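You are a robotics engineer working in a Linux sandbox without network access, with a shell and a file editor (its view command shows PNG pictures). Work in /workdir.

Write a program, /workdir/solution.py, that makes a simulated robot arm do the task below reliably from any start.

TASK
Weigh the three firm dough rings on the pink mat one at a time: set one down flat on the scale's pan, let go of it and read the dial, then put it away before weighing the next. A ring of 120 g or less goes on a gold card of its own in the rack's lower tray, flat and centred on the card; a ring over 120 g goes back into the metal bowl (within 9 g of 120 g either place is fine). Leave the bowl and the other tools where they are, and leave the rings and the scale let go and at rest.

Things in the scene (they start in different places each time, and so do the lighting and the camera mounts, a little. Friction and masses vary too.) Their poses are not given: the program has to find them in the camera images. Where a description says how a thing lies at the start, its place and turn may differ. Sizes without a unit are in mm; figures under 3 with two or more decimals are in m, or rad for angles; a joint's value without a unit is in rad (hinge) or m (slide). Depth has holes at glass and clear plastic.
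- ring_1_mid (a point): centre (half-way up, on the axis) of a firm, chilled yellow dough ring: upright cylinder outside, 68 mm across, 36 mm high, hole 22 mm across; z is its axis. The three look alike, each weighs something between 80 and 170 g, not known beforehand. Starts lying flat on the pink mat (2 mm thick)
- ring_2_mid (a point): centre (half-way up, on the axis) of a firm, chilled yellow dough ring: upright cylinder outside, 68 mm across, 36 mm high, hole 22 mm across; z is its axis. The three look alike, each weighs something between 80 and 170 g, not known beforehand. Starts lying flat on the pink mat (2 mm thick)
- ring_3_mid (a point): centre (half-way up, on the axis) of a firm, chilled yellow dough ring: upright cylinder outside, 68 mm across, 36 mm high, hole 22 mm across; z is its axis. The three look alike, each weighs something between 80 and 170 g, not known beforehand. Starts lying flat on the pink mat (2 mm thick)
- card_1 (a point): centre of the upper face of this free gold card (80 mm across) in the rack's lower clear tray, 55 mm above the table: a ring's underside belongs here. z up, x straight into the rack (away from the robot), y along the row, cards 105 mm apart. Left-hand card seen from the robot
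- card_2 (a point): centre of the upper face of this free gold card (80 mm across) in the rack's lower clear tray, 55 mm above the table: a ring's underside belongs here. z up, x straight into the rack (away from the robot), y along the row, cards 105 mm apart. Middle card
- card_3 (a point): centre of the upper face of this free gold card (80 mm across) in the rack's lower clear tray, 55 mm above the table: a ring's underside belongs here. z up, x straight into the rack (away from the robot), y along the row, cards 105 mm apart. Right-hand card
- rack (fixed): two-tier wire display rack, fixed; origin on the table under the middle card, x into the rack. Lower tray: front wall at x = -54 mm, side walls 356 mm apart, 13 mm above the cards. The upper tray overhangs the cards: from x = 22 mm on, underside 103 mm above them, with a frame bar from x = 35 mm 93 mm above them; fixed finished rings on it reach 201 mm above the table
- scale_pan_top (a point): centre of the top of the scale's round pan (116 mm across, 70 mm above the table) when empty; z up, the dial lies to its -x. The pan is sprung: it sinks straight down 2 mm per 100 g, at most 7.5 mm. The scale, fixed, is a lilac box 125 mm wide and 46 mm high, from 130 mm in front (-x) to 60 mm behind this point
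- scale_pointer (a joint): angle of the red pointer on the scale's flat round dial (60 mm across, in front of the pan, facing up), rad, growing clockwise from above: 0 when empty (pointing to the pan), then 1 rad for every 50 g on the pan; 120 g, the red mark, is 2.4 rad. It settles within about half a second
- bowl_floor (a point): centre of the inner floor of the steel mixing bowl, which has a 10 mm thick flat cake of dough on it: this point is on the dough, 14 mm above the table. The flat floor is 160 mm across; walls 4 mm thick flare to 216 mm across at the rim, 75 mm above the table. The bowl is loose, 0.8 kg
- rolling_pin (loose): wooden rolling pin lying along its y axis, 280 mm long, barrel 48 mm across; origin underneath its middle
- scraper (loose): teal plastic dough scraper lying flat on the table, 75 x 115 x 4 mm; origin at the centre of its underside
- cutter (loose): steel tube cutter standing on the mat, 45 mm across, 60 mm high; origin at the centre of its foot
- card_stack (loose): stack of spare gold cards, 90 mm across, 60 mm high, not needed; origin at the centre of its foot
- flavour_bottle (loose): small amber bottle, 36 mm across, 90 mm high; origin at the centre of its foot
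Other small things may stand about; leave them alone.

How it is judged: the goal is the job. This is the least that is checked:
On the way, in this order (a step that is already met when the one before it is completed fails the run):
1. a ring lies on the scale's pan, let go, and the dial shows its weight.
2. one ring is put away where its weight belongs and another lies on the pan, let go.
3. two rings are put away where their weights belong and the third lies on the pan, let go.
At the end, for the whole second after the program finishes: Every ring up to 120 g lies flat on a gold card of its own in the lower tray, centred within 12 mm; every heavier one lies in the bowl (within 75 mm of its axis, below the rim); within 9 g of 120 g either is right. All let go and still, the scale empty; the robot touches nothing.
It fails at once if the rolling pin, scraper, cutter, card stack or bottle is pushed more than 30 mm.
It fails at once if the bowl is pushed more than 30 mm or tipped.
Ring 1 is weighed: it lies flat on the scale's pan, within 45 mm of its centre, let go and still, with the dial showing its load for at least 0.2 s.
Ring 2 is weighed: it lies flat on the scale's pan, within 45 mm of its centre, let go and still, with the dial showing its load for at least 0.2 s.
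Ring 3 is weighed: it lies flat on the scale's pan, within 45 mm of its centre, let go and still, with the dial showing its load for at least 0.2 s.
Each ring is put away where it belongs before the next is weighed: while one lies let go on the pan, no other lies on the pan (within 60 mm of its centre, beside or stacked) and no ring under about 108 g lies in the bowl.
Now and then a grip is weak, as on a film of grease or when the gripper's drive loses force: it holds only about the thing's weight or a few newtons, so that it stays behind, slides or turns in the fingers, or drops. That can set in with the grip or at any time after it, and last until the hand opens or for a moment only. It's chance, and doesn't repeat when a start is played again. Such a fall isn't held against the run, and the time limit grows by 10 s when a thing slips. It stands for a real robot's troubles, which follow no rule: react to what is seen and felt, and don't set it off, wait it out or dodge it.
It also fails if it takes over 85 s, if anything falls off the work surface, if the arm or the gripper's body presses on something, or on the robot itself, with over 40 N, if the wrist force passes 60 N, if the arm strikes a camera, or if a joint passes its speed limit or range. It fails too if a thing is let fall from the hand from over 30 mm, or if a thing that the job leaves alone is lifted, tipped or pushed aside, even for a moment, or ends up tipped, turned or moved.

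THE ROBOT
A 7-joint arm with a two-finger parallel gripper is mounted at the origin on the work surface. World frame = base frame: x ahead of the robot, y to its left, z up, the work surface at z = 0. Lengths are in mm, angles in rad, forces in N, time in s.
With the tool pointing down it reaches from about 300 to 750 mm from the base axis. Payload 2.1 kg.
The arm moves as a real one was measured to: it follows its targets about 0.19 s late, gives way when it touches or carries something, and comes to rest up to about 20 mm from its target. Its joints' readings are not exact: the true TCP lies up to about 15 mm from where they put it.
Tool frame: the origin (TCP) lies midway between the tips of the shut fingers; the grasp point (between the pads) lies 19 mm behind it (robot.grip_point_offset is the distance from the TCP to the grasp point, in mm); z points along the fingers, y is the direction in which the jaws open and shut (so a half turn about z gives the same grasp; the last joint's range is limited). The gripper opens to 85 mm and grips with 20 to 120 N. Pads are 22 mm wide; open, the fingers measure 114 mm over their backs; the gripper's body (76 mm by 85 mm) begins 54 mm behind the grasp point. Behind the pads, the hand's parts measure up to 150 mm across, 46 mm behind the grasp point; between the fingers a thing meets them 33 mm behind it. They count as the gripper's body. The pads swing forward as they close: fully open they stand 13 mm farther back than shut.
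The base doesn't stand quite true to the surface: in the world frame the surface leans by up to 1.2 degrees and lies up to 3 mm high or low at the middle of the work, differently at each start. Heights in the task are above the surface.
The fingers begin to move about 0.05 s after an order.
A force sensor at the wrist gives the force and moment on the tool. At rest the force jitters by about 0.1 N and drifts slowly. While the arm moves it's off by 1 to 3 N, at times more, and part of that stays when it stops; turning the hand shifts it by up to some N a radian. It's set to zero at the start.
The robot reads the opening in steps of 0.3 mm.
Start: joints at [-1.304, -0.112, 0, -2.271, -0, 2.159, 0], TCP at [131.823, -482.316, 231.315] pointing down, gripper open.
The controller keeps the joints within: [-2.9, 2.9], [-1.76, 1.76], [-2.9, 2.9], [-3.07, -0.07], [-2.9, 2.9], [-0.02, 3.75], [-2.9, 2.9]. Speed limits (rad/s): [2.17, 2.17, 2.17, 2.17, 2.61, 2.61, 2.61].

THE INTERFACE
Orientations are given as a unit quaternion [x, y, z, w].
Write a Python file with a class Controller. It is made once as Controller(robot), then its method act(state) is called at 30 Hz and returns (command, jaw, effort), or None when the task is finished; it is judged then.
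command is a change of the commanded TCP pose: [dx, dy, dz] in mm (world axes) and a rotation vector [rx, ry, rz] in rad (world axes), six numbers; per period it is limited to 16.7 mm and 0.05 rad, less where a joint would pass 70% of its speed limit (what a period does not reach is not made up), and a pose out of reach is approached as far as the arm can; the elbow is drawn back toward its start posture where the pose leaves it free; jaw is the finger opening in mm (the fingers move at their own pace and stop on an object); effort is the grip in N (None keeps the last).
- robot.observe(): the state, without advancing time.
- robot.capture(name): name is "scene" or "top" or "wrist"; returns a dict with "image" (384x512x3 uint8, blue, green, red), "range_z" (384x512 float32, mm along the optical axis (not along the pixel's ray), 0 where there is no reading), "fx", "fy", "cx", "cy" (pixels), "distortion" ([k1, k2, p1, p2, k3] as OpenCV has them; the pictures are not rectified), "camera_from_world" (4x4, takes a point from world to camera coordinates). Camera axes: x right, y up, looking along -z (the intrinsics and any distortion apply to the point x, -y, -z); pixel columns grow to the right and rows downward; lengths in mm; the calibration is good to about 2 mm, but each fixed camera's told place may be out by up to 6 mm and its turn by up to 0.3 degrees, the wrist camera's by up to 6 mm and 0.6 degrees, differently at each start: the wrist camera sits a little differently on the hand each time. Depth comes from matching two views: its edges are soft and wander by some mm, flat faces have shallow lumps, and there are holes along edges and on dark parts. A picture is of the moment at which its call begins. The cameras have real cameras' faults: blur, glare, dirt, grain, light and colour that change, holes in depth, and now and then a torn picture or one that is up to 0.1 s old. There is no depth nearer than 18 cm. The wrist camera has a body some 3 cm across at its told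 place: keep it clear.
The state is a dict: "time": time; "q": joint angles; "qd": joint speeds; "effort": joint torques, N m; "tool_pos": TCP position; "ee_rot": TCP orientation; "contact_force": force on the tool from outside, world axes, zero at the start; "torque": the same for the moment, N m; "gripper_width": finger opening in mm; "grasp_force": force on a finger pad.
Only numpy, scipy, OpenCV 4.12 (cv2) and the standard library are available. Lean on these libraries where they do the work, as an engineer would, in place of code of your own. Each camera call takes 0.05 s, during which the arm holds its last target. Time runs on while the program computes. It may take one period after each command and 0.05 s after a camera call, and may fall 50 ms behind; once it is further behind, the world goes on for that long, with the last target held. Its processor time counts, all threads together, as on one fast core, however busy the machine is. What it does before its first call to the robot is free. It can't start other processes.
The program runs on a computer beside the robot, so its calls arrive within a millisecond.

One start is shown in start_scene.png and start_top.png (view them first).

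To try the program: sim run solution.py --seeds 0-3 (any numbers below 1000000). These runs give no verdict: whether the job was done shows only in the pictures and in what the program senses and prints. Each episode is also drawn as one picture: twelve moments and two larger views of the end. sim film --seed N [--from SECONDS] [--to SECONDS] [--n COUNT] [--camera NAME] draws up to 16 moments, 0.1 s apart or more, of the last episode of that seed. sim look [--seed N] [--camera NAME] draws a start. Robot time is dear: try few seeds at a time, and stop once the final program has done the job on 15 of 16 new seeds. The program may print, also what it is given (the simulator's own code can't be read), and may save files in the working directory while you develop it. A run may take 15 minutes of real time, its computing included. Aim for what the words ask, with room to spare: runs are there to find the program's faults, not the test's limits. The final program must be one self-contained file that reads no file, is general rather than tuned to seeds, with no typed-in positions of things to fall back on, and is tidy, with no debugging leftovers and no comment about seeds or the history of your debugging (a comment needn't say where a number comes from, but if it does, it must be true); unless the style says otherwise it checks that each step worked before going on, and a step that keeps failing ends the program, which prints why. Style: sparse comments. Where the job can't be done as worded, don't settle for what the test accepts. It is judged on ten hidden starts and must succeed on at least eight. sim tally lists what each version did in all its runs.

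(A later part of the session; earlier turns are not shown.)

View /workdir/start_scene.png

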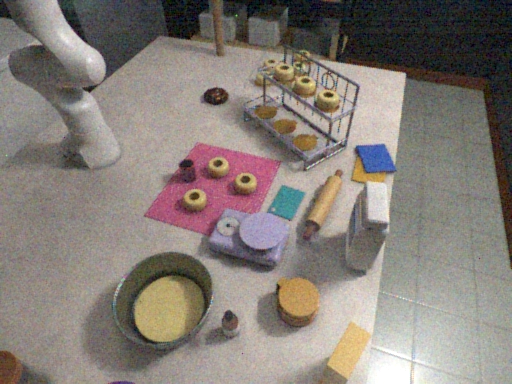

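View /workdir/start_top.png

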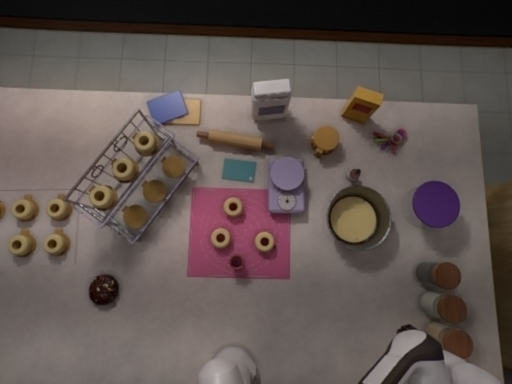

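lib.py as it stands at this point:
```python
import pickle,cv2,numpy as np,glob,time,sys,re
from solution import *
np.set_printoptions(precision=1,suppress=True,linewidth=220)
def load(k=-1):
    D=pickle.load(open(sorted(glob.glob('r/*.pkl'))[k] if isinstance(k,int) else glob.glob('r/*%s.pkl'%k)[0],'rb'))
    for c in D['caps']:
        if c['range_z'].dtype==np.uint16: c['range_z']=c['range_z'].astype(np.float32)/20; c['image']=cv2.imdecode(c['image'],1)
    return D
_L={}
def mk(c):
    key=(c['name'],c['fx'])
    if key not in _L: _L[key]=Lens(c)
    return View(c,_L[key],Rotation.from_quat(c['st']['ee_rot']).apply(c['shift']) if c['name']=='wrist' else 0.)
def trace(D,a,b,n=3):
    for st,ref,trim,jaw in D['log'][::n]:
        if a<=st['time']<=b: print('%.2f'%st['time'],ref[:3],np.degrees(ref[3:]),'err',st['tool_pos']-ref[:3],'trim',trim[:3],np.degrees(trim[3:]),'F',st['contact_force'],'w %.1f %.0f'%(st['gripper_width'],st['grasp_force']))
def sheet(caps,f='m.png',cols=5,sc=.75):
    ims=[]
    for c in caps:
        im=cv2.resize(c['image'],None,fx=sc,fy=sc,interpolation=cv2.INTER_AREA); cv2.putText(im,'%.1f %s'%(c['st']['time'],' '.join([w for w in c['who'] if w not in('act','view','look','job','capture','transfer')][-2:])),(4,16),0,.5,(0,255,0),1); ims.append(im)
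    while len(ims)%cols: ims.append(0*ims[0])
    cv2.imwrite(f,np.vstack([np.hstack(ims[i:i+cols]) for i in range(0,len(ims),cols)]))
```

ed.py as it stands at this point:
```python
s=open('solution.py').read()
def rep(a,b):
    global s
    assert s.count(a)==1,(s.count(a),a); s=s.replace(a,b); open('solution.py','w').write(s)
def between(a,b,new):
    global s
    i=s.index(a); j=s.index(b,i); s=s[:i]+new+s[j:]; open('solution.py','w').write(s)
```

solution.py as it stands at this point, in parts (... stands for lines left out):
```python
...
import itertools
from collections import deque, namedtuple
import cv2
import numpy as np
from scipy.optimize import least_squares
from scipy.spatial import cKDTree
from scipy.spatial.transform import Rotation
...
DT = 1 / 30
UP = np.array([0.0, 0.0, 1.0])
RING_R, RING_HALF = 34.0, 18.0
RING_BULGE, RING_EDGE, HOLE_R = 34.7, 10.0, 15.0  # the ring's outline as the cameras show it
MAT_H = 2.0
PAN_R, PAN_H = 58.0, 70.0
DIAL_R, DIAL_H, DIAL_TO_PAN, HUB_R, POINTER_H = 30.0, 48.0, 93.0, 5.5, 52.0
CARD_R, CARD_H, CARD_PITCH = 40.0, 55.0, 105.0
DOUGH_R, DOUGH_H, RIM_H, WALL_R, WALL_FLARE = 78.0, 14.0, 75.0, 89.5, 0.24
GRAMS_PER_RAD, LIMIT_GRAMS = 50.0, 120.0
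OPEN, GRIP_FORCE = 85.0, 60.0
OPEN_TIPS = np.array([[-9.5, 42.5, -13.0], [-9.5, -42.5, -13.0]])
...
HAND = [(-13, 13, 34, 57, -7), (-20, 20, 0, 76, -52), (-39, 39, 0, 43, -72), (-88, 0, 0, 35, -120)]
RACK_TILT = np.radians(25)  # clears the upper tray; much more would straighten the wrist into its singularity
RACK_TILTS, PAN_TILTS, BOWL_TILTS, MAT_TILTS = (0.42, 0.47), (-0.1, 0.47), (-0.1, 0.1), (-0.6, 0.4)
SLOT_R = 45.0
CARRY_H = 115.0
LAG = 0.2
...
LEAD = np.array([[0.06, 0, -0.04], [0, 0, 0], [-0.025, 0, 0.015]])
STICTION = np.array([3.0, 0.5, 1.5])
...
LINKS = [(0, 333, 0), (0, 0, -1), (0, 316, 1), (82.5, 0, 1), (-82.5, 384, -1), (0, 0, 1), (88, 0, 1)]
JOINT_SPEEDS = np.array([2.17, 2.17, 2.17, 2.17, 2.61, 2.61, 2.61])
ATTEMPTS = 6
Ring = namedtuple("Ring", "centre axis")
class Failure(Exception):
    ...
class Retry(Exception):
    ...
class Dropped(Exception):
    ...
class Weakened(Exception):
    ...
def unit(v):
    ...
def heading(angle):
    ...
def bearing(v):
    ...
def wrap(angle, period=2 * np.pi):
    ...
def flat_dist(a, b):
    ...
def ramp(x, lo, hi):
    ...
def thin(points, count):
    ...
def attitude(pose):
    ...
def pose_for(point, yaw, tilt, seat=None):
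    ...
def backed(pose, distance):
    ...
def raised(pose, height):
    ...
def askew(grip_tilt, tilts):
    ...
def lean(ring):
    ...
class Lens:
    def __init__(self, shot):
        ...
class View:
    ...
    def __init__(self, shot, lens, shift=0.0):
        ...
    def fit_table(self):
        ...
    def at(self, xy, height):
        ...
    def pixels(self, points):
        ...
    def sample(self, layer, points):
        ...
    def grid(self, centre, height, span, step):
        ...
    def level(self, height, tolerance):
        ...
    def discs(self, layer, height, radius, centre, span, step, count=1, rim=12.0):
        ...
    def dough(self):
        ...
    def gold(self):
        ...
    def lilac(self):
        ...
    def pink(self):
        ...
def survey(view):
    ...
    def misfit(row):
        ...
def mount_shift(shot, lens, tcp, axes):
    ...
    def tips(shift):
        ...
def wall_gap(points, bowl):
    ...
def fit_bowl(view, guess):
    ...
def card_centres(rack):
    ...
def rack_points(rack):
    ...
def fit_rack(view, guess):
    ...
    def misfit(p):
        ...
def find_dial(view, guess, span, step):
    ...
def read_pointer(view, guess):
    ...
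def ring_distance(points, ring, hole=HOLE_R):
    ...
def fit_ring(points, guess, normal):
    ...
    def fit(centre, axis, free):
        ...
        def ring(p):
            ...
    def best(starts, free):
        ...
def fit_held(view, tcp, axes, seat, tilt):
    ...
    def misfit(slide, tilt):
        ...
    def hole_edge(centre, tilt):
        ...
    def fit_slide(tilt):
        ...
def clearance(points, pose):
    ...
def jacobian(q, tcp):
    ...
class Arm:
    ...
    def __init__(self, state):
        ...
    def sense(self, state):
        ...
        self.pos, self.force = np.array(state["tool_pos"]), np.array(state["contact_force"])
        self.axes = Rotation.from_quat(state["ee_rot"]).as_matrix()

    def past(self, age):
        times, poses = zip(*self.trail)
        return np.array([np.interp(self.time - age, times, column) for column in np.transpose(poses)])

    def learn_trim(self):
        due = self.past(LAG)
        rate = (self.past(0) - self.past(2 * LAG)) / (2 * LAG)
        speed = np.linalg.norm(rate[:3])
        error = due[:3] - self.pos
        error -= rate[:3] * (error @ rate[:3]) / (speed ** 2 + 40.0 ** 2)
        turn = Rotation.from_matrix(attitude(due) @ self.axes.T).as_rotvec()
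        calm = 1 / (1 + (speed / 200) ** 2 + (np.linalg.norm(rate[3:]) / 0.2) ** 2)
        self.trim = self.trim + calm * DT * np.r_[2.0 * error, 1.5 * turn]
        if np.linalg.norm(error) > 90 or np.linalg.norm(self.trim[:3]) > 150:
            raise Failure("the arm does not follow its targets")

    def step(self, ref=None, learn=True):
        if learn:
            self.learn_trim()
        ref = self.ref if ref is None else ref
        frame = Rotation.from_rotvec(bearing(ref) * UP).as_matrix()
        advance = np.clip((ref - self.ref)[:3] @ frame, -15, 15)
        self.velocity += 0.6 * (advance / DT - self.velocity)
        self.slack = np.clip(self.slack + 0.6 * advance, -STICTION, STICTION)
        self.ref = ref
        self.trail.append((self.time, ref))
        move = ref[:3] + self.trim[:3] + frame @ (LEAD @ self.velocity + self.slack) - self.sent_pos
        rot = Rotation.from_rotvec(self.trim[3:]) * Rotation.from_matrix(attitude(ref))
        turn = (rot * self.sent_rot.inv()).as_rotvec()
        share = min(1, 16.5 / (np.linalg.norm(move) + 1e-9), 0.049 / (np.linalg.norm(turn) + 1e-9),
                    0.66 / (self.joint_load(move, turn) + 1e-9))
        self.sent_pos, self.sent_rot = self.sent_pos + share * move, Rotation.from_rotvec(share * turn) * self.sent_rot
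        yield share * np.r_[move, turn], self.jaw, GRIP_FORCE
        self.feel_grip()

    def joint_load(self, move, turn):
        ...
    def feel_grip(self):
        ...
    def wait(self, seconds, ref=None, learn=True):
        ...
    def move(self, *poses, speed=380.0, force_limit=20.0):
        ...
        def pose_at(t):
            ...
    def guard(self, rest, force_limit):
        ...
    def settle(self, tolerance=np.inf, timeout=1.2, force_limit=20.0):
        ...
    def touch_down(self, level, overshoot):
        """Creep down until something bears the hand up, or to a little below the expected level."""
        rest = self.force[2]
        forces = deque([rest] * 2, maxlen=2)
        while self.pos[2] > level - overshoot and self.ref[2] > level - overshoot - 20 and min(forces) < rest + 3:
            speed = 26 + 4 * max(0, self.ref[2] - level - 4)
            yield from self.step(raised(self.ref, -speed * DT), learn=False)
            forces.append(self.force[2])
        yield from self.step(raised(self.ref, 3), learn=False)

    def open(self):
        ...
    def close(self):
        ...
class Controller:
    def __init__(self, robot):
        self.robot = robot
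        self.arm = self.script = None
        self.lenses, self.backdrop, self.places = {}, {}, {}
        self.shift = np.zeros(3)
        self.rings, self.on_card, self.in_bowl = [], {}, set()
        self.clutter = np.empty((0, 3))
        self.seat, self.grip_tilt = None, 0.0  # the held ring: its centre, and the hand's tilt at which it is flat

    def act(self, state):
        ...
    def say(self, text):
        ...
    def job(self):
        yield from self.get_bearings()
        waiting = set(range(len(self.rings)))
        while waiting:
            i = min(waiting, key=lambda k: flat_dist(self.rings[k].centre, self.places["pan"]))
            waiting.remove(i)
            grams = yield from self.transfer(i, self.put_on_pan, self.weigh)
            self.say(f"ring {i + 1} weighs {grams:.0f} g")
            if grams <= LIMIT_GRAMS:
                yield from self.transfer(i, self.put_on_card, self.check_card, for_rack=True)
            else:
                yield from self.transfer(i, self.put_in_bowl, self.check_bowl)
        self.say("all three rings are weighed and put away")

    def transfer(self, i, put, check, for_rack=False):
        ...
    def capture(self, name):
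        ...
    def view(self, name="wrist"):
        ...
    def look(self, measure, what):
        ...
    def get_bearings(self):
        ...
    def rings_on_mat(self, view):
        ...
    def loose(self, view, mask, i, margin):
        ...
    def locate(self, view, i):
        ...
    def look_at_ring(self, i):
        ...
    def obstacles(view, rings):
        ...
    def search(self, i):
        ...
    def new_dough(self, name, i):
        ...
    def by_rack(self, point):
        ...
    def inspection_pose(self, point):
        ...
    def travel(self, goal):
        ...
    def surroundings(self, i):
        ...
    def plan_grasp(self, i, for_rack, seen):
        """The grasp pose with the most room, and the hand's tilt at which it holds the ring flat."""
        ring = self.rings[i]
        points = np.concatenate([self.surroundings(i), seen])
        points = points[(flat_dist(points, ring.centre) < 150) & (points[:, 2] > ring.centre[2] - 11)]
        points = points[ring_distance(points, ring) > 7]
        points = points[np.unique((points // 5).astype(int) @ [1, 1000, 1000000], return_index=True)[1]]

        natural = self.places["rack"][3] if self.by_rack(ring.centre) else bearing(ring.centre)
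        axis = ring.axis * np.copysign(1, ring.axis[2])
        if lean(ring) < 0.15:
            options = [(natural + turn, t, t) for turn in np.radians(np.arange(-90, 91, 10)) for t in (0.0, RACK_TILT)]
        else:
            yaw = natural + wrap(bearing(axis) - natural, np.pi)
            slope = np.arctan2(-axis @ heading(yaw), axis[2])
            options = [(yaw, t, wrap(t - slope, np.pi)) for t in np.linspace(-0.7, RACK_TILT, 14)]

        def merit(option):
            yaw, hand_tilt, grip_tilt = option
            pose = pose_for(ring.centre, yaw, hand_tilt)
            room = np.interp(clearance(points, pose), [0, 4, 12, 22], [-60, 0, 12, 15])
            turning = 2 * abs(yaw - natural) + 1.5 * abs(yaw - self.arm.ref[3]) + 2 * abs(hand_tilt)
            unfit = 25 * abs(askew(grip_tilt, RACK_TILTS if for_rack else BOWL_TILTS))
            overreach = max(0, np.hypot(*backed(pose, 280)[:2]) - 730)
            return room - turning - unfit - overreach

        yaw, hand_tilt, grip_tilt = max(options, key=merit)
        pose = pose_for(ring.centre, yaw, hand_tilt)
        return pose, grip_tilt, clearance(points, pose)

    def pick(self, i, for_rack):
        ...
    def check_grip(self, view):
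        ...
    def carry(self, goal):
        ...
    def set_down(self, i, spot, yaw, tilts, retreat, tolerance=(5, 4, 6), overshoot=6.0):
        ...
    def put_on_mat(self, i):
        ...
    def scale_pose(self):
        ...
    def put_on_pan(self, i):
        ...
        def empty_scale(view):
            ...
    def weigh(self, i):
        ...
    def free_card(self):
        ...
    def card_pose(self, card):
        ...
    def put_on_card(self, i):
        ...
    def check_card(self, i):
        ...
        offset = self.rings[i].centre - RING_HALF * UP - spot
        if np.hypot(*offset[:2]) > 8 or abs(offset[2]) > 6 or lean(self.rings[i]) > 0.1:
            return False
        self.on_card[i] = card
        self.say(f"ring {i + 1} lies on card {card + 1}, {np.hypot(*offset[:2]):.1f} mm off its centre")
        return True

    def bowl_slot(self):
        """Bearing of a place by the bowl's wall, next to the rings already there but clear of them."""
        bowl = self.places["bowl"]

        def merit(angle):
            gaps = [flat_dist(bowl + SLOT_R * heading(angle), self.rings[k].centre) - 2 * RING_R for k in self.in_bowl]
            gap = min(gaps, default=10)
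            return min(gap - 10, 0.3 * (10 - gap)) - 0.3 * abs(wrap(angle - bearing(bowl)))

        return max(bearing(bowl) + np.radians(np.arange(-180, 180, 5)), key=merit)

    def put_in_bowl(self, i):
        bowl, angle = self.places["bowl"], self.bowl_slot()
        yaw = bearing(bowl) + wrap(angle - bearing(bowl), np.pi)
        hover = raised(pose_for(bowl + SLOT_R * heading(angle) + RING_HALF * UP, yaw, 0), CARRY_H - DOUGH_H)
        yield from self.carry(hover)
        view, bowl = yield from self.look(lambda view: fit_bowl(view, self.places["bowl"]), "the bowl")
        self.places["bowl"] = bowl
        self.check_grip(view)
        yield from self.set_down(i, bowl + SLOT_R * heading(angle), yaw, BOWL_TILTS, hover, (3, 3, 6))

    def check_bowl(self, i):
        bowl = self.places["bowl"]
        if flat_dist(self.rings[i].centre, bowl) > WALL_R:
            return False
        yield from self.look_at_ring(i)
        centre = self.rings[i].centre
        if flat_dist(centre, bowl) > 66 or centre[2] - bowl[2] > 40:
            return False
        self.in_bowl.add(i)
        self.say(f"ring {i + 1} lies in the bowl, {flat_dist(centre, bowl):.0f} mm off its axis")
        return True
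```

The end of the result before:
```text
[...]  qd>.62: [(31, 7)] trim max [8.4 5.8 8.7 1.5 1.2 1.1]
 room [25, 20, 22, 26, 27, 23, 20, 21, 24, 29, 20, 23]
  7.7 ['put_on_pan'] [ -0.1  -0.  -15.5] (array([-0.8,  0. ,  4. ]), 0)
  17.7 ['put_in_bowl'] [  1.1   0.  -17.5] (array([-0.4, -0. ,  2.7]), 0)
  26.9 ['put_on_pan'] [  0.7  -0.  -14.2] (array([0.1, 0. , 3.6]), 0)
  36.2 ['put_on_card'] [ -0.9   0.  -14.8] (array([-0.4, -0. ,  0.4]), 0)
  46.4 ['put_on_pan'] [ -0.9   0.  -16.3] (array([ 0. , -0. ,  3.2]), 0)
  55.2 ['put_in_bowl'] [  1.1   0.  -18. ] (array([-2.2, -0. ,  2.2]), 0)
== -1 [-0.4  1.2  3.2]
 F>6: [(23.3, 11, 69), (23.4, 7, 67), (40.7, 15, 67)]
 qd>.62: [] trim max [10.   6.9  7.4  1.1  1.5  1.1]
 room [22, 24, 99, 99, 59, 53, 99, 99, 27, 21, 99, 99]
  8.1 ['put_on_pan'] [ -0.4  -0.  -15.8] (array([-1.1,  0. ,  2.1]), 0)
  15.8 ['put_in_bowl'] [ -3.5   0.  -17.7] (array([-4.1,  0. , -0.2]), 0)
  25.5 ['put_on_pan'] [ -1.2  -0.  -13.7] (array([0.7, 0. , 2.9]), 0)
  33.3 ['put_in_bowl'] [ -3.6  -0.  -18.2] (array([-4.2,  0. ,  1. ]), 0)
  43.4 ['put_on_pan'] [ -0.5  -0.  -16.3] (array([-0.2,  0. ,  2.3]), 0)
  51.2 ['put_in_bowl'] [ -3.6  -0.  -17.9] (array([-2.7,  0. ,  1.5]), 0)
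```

```bash
cd /workdir; cat > t4.py <<'E'
from lib import *
S=[]
for key in sys.argv[1:]:
    D=load(int(key) if key[0]=='-' else key); C=Controller(None)
    for c in D['caps']:
        if 'check_bowl' in c['who'] or 'check_card' in c['who']: S.append(c)
        if 'check_card' not in c['who']: continue
        v=mk(c); C.places=c['places']; C.rings=[Ring(*r) for r in c['rings']]
        tcp=c['st']['tool_pos']+Rotation.from_quat(c['st']['ee_rot']).apply([0,0,100]); i=int(np.argmin([flat_dist(r.centre,tcp) for r in C.rings]))
        r=C.locate(v,i); rack=fit_rack(v,c['places']['rack']); F=np.c_[heading(rack[3]),heading(rack[3]+np.pi/2),UP]
        if r is None: print('none'); continue
        k=flat_dist(card_centres(rack),r.centre).argmin()
        print(key,k,'off',(r.centre-card_centres(rack)[k])@F,'believed-old card',(C.rings[i].centre-card_centres(c['places']['rack'])[k])@F,'card new-old',(card_centres(rack)[k]-card_centres(c['places']['rack'])[k])@F,'shift',c['shift'])
sheet(S[:20],cols=4,sc=.9)
E
python3 t4.py 8006 9839 9843 -4 -3 -2 -1; python3 t4.py -4 -3 -2 -1 >/dev/null; python3 - <<'E'
from lib import *
D=load(-2); c=[c for c in D['caps'] if 'pick' in c['who']][1]; v=mk(c); rings=[Ring(*r) for r in c['rings']]; print(rings, c['places'])
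p=[e for e in D['ev'] if e[1]=='plan'][2][2][0]; print(p)
for nm,P in (('now',Controller.obstacles(v,rings)),('survey',Controller.obstacles(mk(D['caps'][5]),rings))):
    P=P[(flat_dist(P,p)<150)&(P[:,2]>p[2]+6)]; print(nm,len(P),(P-p[:3])[:8])
E
```

View /workdir/m.png

```text
8006 2 off [ 0.1 -4.2 19.6] believed-old card [ 1.7 -1.9 20.2] card new-old [-0.3 -0.4 -0.2] shift [-2.6 -4.6  0.1]
9839 2 off [-1.1 -3.2 19. ] believed-old card [ 1.4 -1.5 20.7] card new-old [0.9 0.2 0.4] shift [-4.4  0.3 -1.6]
9839 2 off [-1.6 -2.5 19. ] believed-old card [ 1.4 -1.5 20.7] card new-old [ 1.4 -0.3  0.4] shift [-4.4  0.3 -1.6]
9839 2 off [-1.8 -2.6 19. ] believed-old card [ 1.4 -1.5 20.7] card new-old [ 1.2 -0.5  0.2] shift [-4.4  0.3 -1.6]
9843 2 off [-2.2 -2.6 18.7] believed-old card [ 1.5 -1.7 21.8] card new-old [ 1.4 -0.8 -0.3] shift [ 4.5  0.9 -3.4]
-4 2 off [ 3.9 -3.6 20.5] believed-old card [ 2.2 -2.2 22.7] card new-old [-0.3 -0.5 -0.1] shift [ 1.3 -0.7 -5.6]
-4 1 off [ 1.  -4.3 18.3] believed-old card [ 0.8 -2.6 19.3] card new-old [0.3 0.1 0.2] shift [ 1.3 -0.7 -5.6]
-3 2 off [ 0.3 -2.6 20.5] believed-old card [ 0.9 -1.6 20.9] card new-old [ 0.5 -0.3  0.1] shift [ 0.4 -2.3  1.4]
-2 2 off [-1.2 -3.4 18.8] believed-old card [-0.7 -1.3 20.4] card new-old [ 0.5  0.1 -0. ] shift [ 4.5  0.9 -3.4]
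[Ring(centre=array([ 457. , -118. ,   27.6]), axis=array([0., 0., 1.])), Ring(centre=array([427. ,  65. ,  27.9]), axis=array([0., 0., 1.])), Ring(centre=array([ 673. , -154. ,   92.1]), axis=array([-0., -0.,  1.]))] {'pan': array([ 675. , -153.6,   77.1]), 'dial': array([ 587.4, -122.2,   57.3]), 'mat': array([444. ,  -8. ,   0.2]), 'bowl': array([ 464.2, -315.1,    7.1]), 'rack': array([564. , 290.7,  58.2,   0.9])}
[ 673.  -154.    75.1    1.     0. ]
now 0 []
survey 13 [[-114.6  -96.7    7. ]
 [ -38.5  -28.4    9.6]
 [ -27.6  -34.7    6.4]
 [ -11.5  -43.7    6.5]
 [  -2.6   -4.4    6.1]
 [   0.3  -48.5    7. ]
 [   0.7  -45.3    6.7]
 [   0.7   -4.5    6.9]]
```

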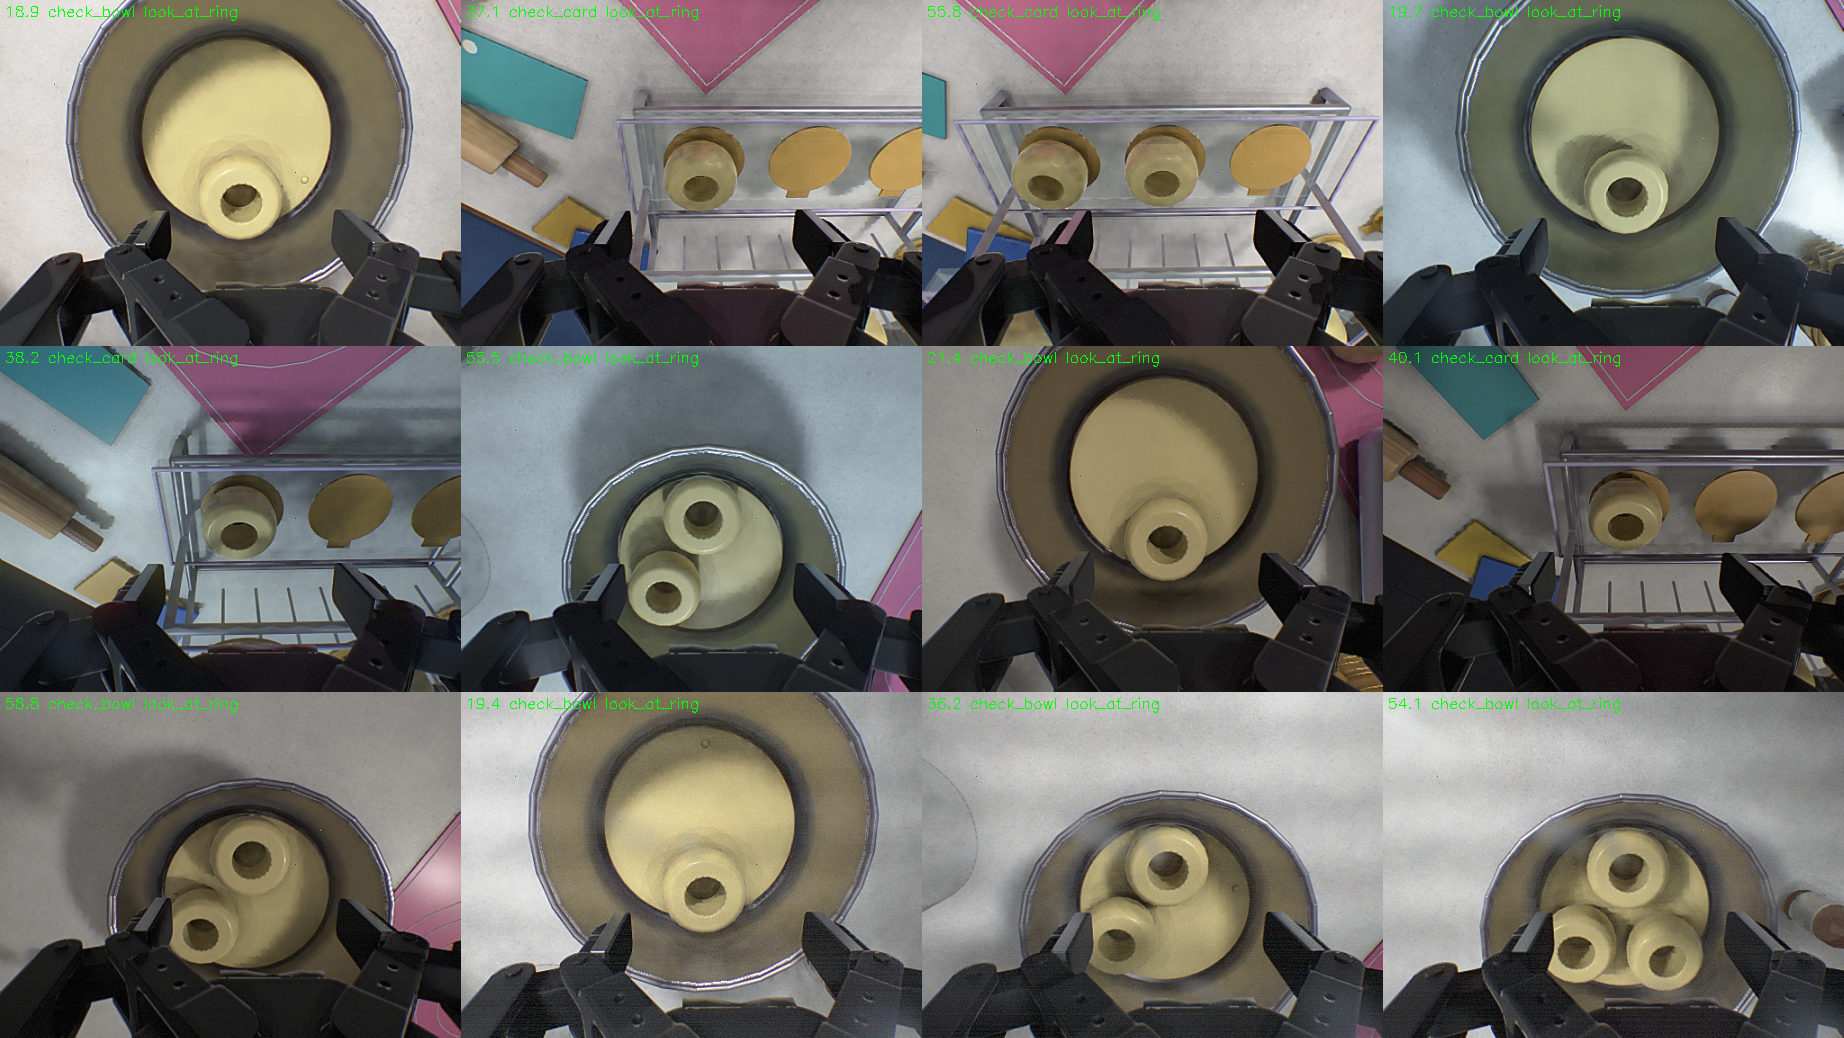

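```bash
cd /workdir; python3 - <<'E'
from ed import *
rep("    def learn_trim(self):\n","    def learn_trim(self, weights):\n")
rep("np.r_[2.0 * error, 1.5 * turn]","weights * np.r_[2.0 * error, 1.5 * turn]")
rep("""        if learn:
            self.learn_trim()
""","        self.learn_trim(np.asarray(learn))\n")
rep("raised(self.ref, -speed * DT), learn=False)","raised(self.ref, -speed * DT), learn=[1, 1, 0, 1, 1, 1])")
rep("ring.centre[2] - 11)]","ring.centre[2] - 6)]")
between("    def bowl_slot","    def put_in_bowl",'''    def bowl_slot(self, taken):
        """A place by the bowl's wall, next to the rings there but clear of them, and its gap to them."""
        bowl = self.places["bowl"]
        turns = np.radians(np.arange(-180, 180, 5))
        spots = bowl + SLOT_R * np.array([heading(bearing(bowl) + turn) for turn in turns])
        gaps = np.min([flat_dist(spots, centre) - 2 * RING_R for centre in taken] or [10 + 0 * turns], axis=0)
        best = np.argmax(np.minimum(gaps - 10, 0.3 * (10 - gaps)) - 0.3 * abs(turns))
        return spots[best], gaps[best]

''')
rep('''        bowl, angle = self.places["bowl"], self.bowl_slot()
''','''        bowl = self.places["bowl"]
        angle = bearing(self.bowl_slot([self.rings[k].centre for k in self.in_bowl])[0] - bowl)
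''')
rep('''        self.in_bowl.add(i)
''','''        taken = [self.rings[k].centre for k in self.in_bowl | {i}]
        for _ in self.waiting:
            spot, gap = self.bowl_slot(taken)
            if gap < 0:
                return False
            taken.append(spot)
        self.in_bowl.add(i)
''')
rep('''    def check_bowl(self, i):
''','''    def check_bowl(self, i):
        """True if the ring lies low in the bowl and leaves room for those still to be weighed."""
''')
rep('''        waiting = set(range(len(self.rings)))
        while waiting:
            i = min(waiting, key''','''        self.waiting = set(range(len(self.rings)))
        while self.waiting:
            i = min(self.waiting, key''')
rep("            waiting.remove(i)","            self.waiting.remove(i)")
rep("self.rings, self.on_card, self.in_bowl = [], {}, set()","self.rings, self.waiting, self.on_card, self.in_bowl = [], set(), {}, set()")
E
cat > inj.py <<'E'


_Rec = Controller
class Controller(_Rec):
    """Fault injection: opens the jaws at a share of chosen carries."""
    _n=0; _drop=None; _left=0
    def carry(s, goal):
        s._n+=1
        if s._n in PLAN: s._drop=(s.arm.ref.copy(),goal,PLAN[s._n])
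        yield from super().carry(goal)
    def act(s, st):
        out=super().act(st)
        if s._drop is not None and out is not None:
            a,b,u=s._drop
            if flat_dist(st['tool_pos'],a)>u*flat_dist(a,b): s._drop=None; s._left=4; s.say('INJECTED DROP at %s'%st['tool_pos'])
        if s._left and out is not None:
            s._left-=1; out=(out[0],85,out[2])
        return out
E
cat > runi.sh <<'E'
(cat solution.py tail.py inj.py; echo "PLAN=$2") > dev_inj$1.py; sim run dev_inj$1.py --seeds $1
E
sh runi.sh 7 "{1:.45,3:.62,6:.8}" > o1 & sh runi.sh 4 "{1:.72,3:.95,6:.35}" > o2; wait; cat o1 o2
```

```text
seed 7: ran (56.13 s, 0.2 s of it while the program computed)
  peaks (forces smoothed over 0.04 s; joint_speed as a share of its limit): {'wrist_N': 7.64, 'joint_speed': 0.6}
  printed:
    r/1799224006_32163.pkl
      7.7 s  INJECTED DROP at [ 603.2 -116.5  133.2]
      8.3 s  ring 1 slipped out of the fingers
     11.7 s  ring 1 weighs 147 g
     19.2 s  ring 1 lies in the bowl, 46 mm off its axis
     24.3 s  INJECTED DROP at [ 592.2 -160.5  129.4]
     24.9 s  ring 2 slipped out of the fingers
     28.3 s  ring 2 weighs 93 g
     37.4 s  ring 2 lies on card 3, 3.7 mm off its centre
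     47.1 s  ring 3 weighs 139 g
     51.1 s  INJECTED DROP at [ 505.8 -310.5  120.1]
     51.7 s  ring 3 slipped out of the fingers
     54.7 s  ring 3 lies in the bowl, 53 mm off its axis
     54.7 s  all three rings are weighed and put away
seed 7 drawn, picture: /workdir/pics/film_29_7.png
1 run
seed 4: ran (74.92 s, 0.25 s of it while the program computed)
  peaks (forces smoothed over 0.04 s; joint_speed as a share of its limit): {'wrist_N': 22.96, 'joint_speed': 0.71}
  printed:
    r/1799224006_32164.pkl
      7.3 s  INJECTED DROP at [607.3 -56.7 127.3]
      7.9 s  ring 1 slipped out of the fingers
     18.2 s  ring 1 weighs 123 g
     22.1 s  INJECTED DROP at [ 512.5 -391.8  118. ]
     22.7 s  ring 1 slipped out of the fingers
     25.0 s  ring 1 lies in the bowl, 60 mm off its axis
     34.4 s  ring 2 weighs 115 g
     43.5 s  ring 2 lies on card 3, 6.5 mm off its centre
     48.5 s  INJECTED DROP at [513.   35.  128.8]
     49.1 s  ring 3 slipped out of the fingers
     56.4 s  ring 3: the hand touched something
     57.2 s  ring 3: the hand touched something
     57.6 s  ring 3: the hand touched something
     64.1 s  ring 3 weighs 99 g
     73.4 s  ring 3 lies on card 2, 3.7 mm off its centre
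     73.4 s  all three rings are weighed and put away
seed 4 drawn, picture: /workdir/pics/film_30_4.png
1 run
```

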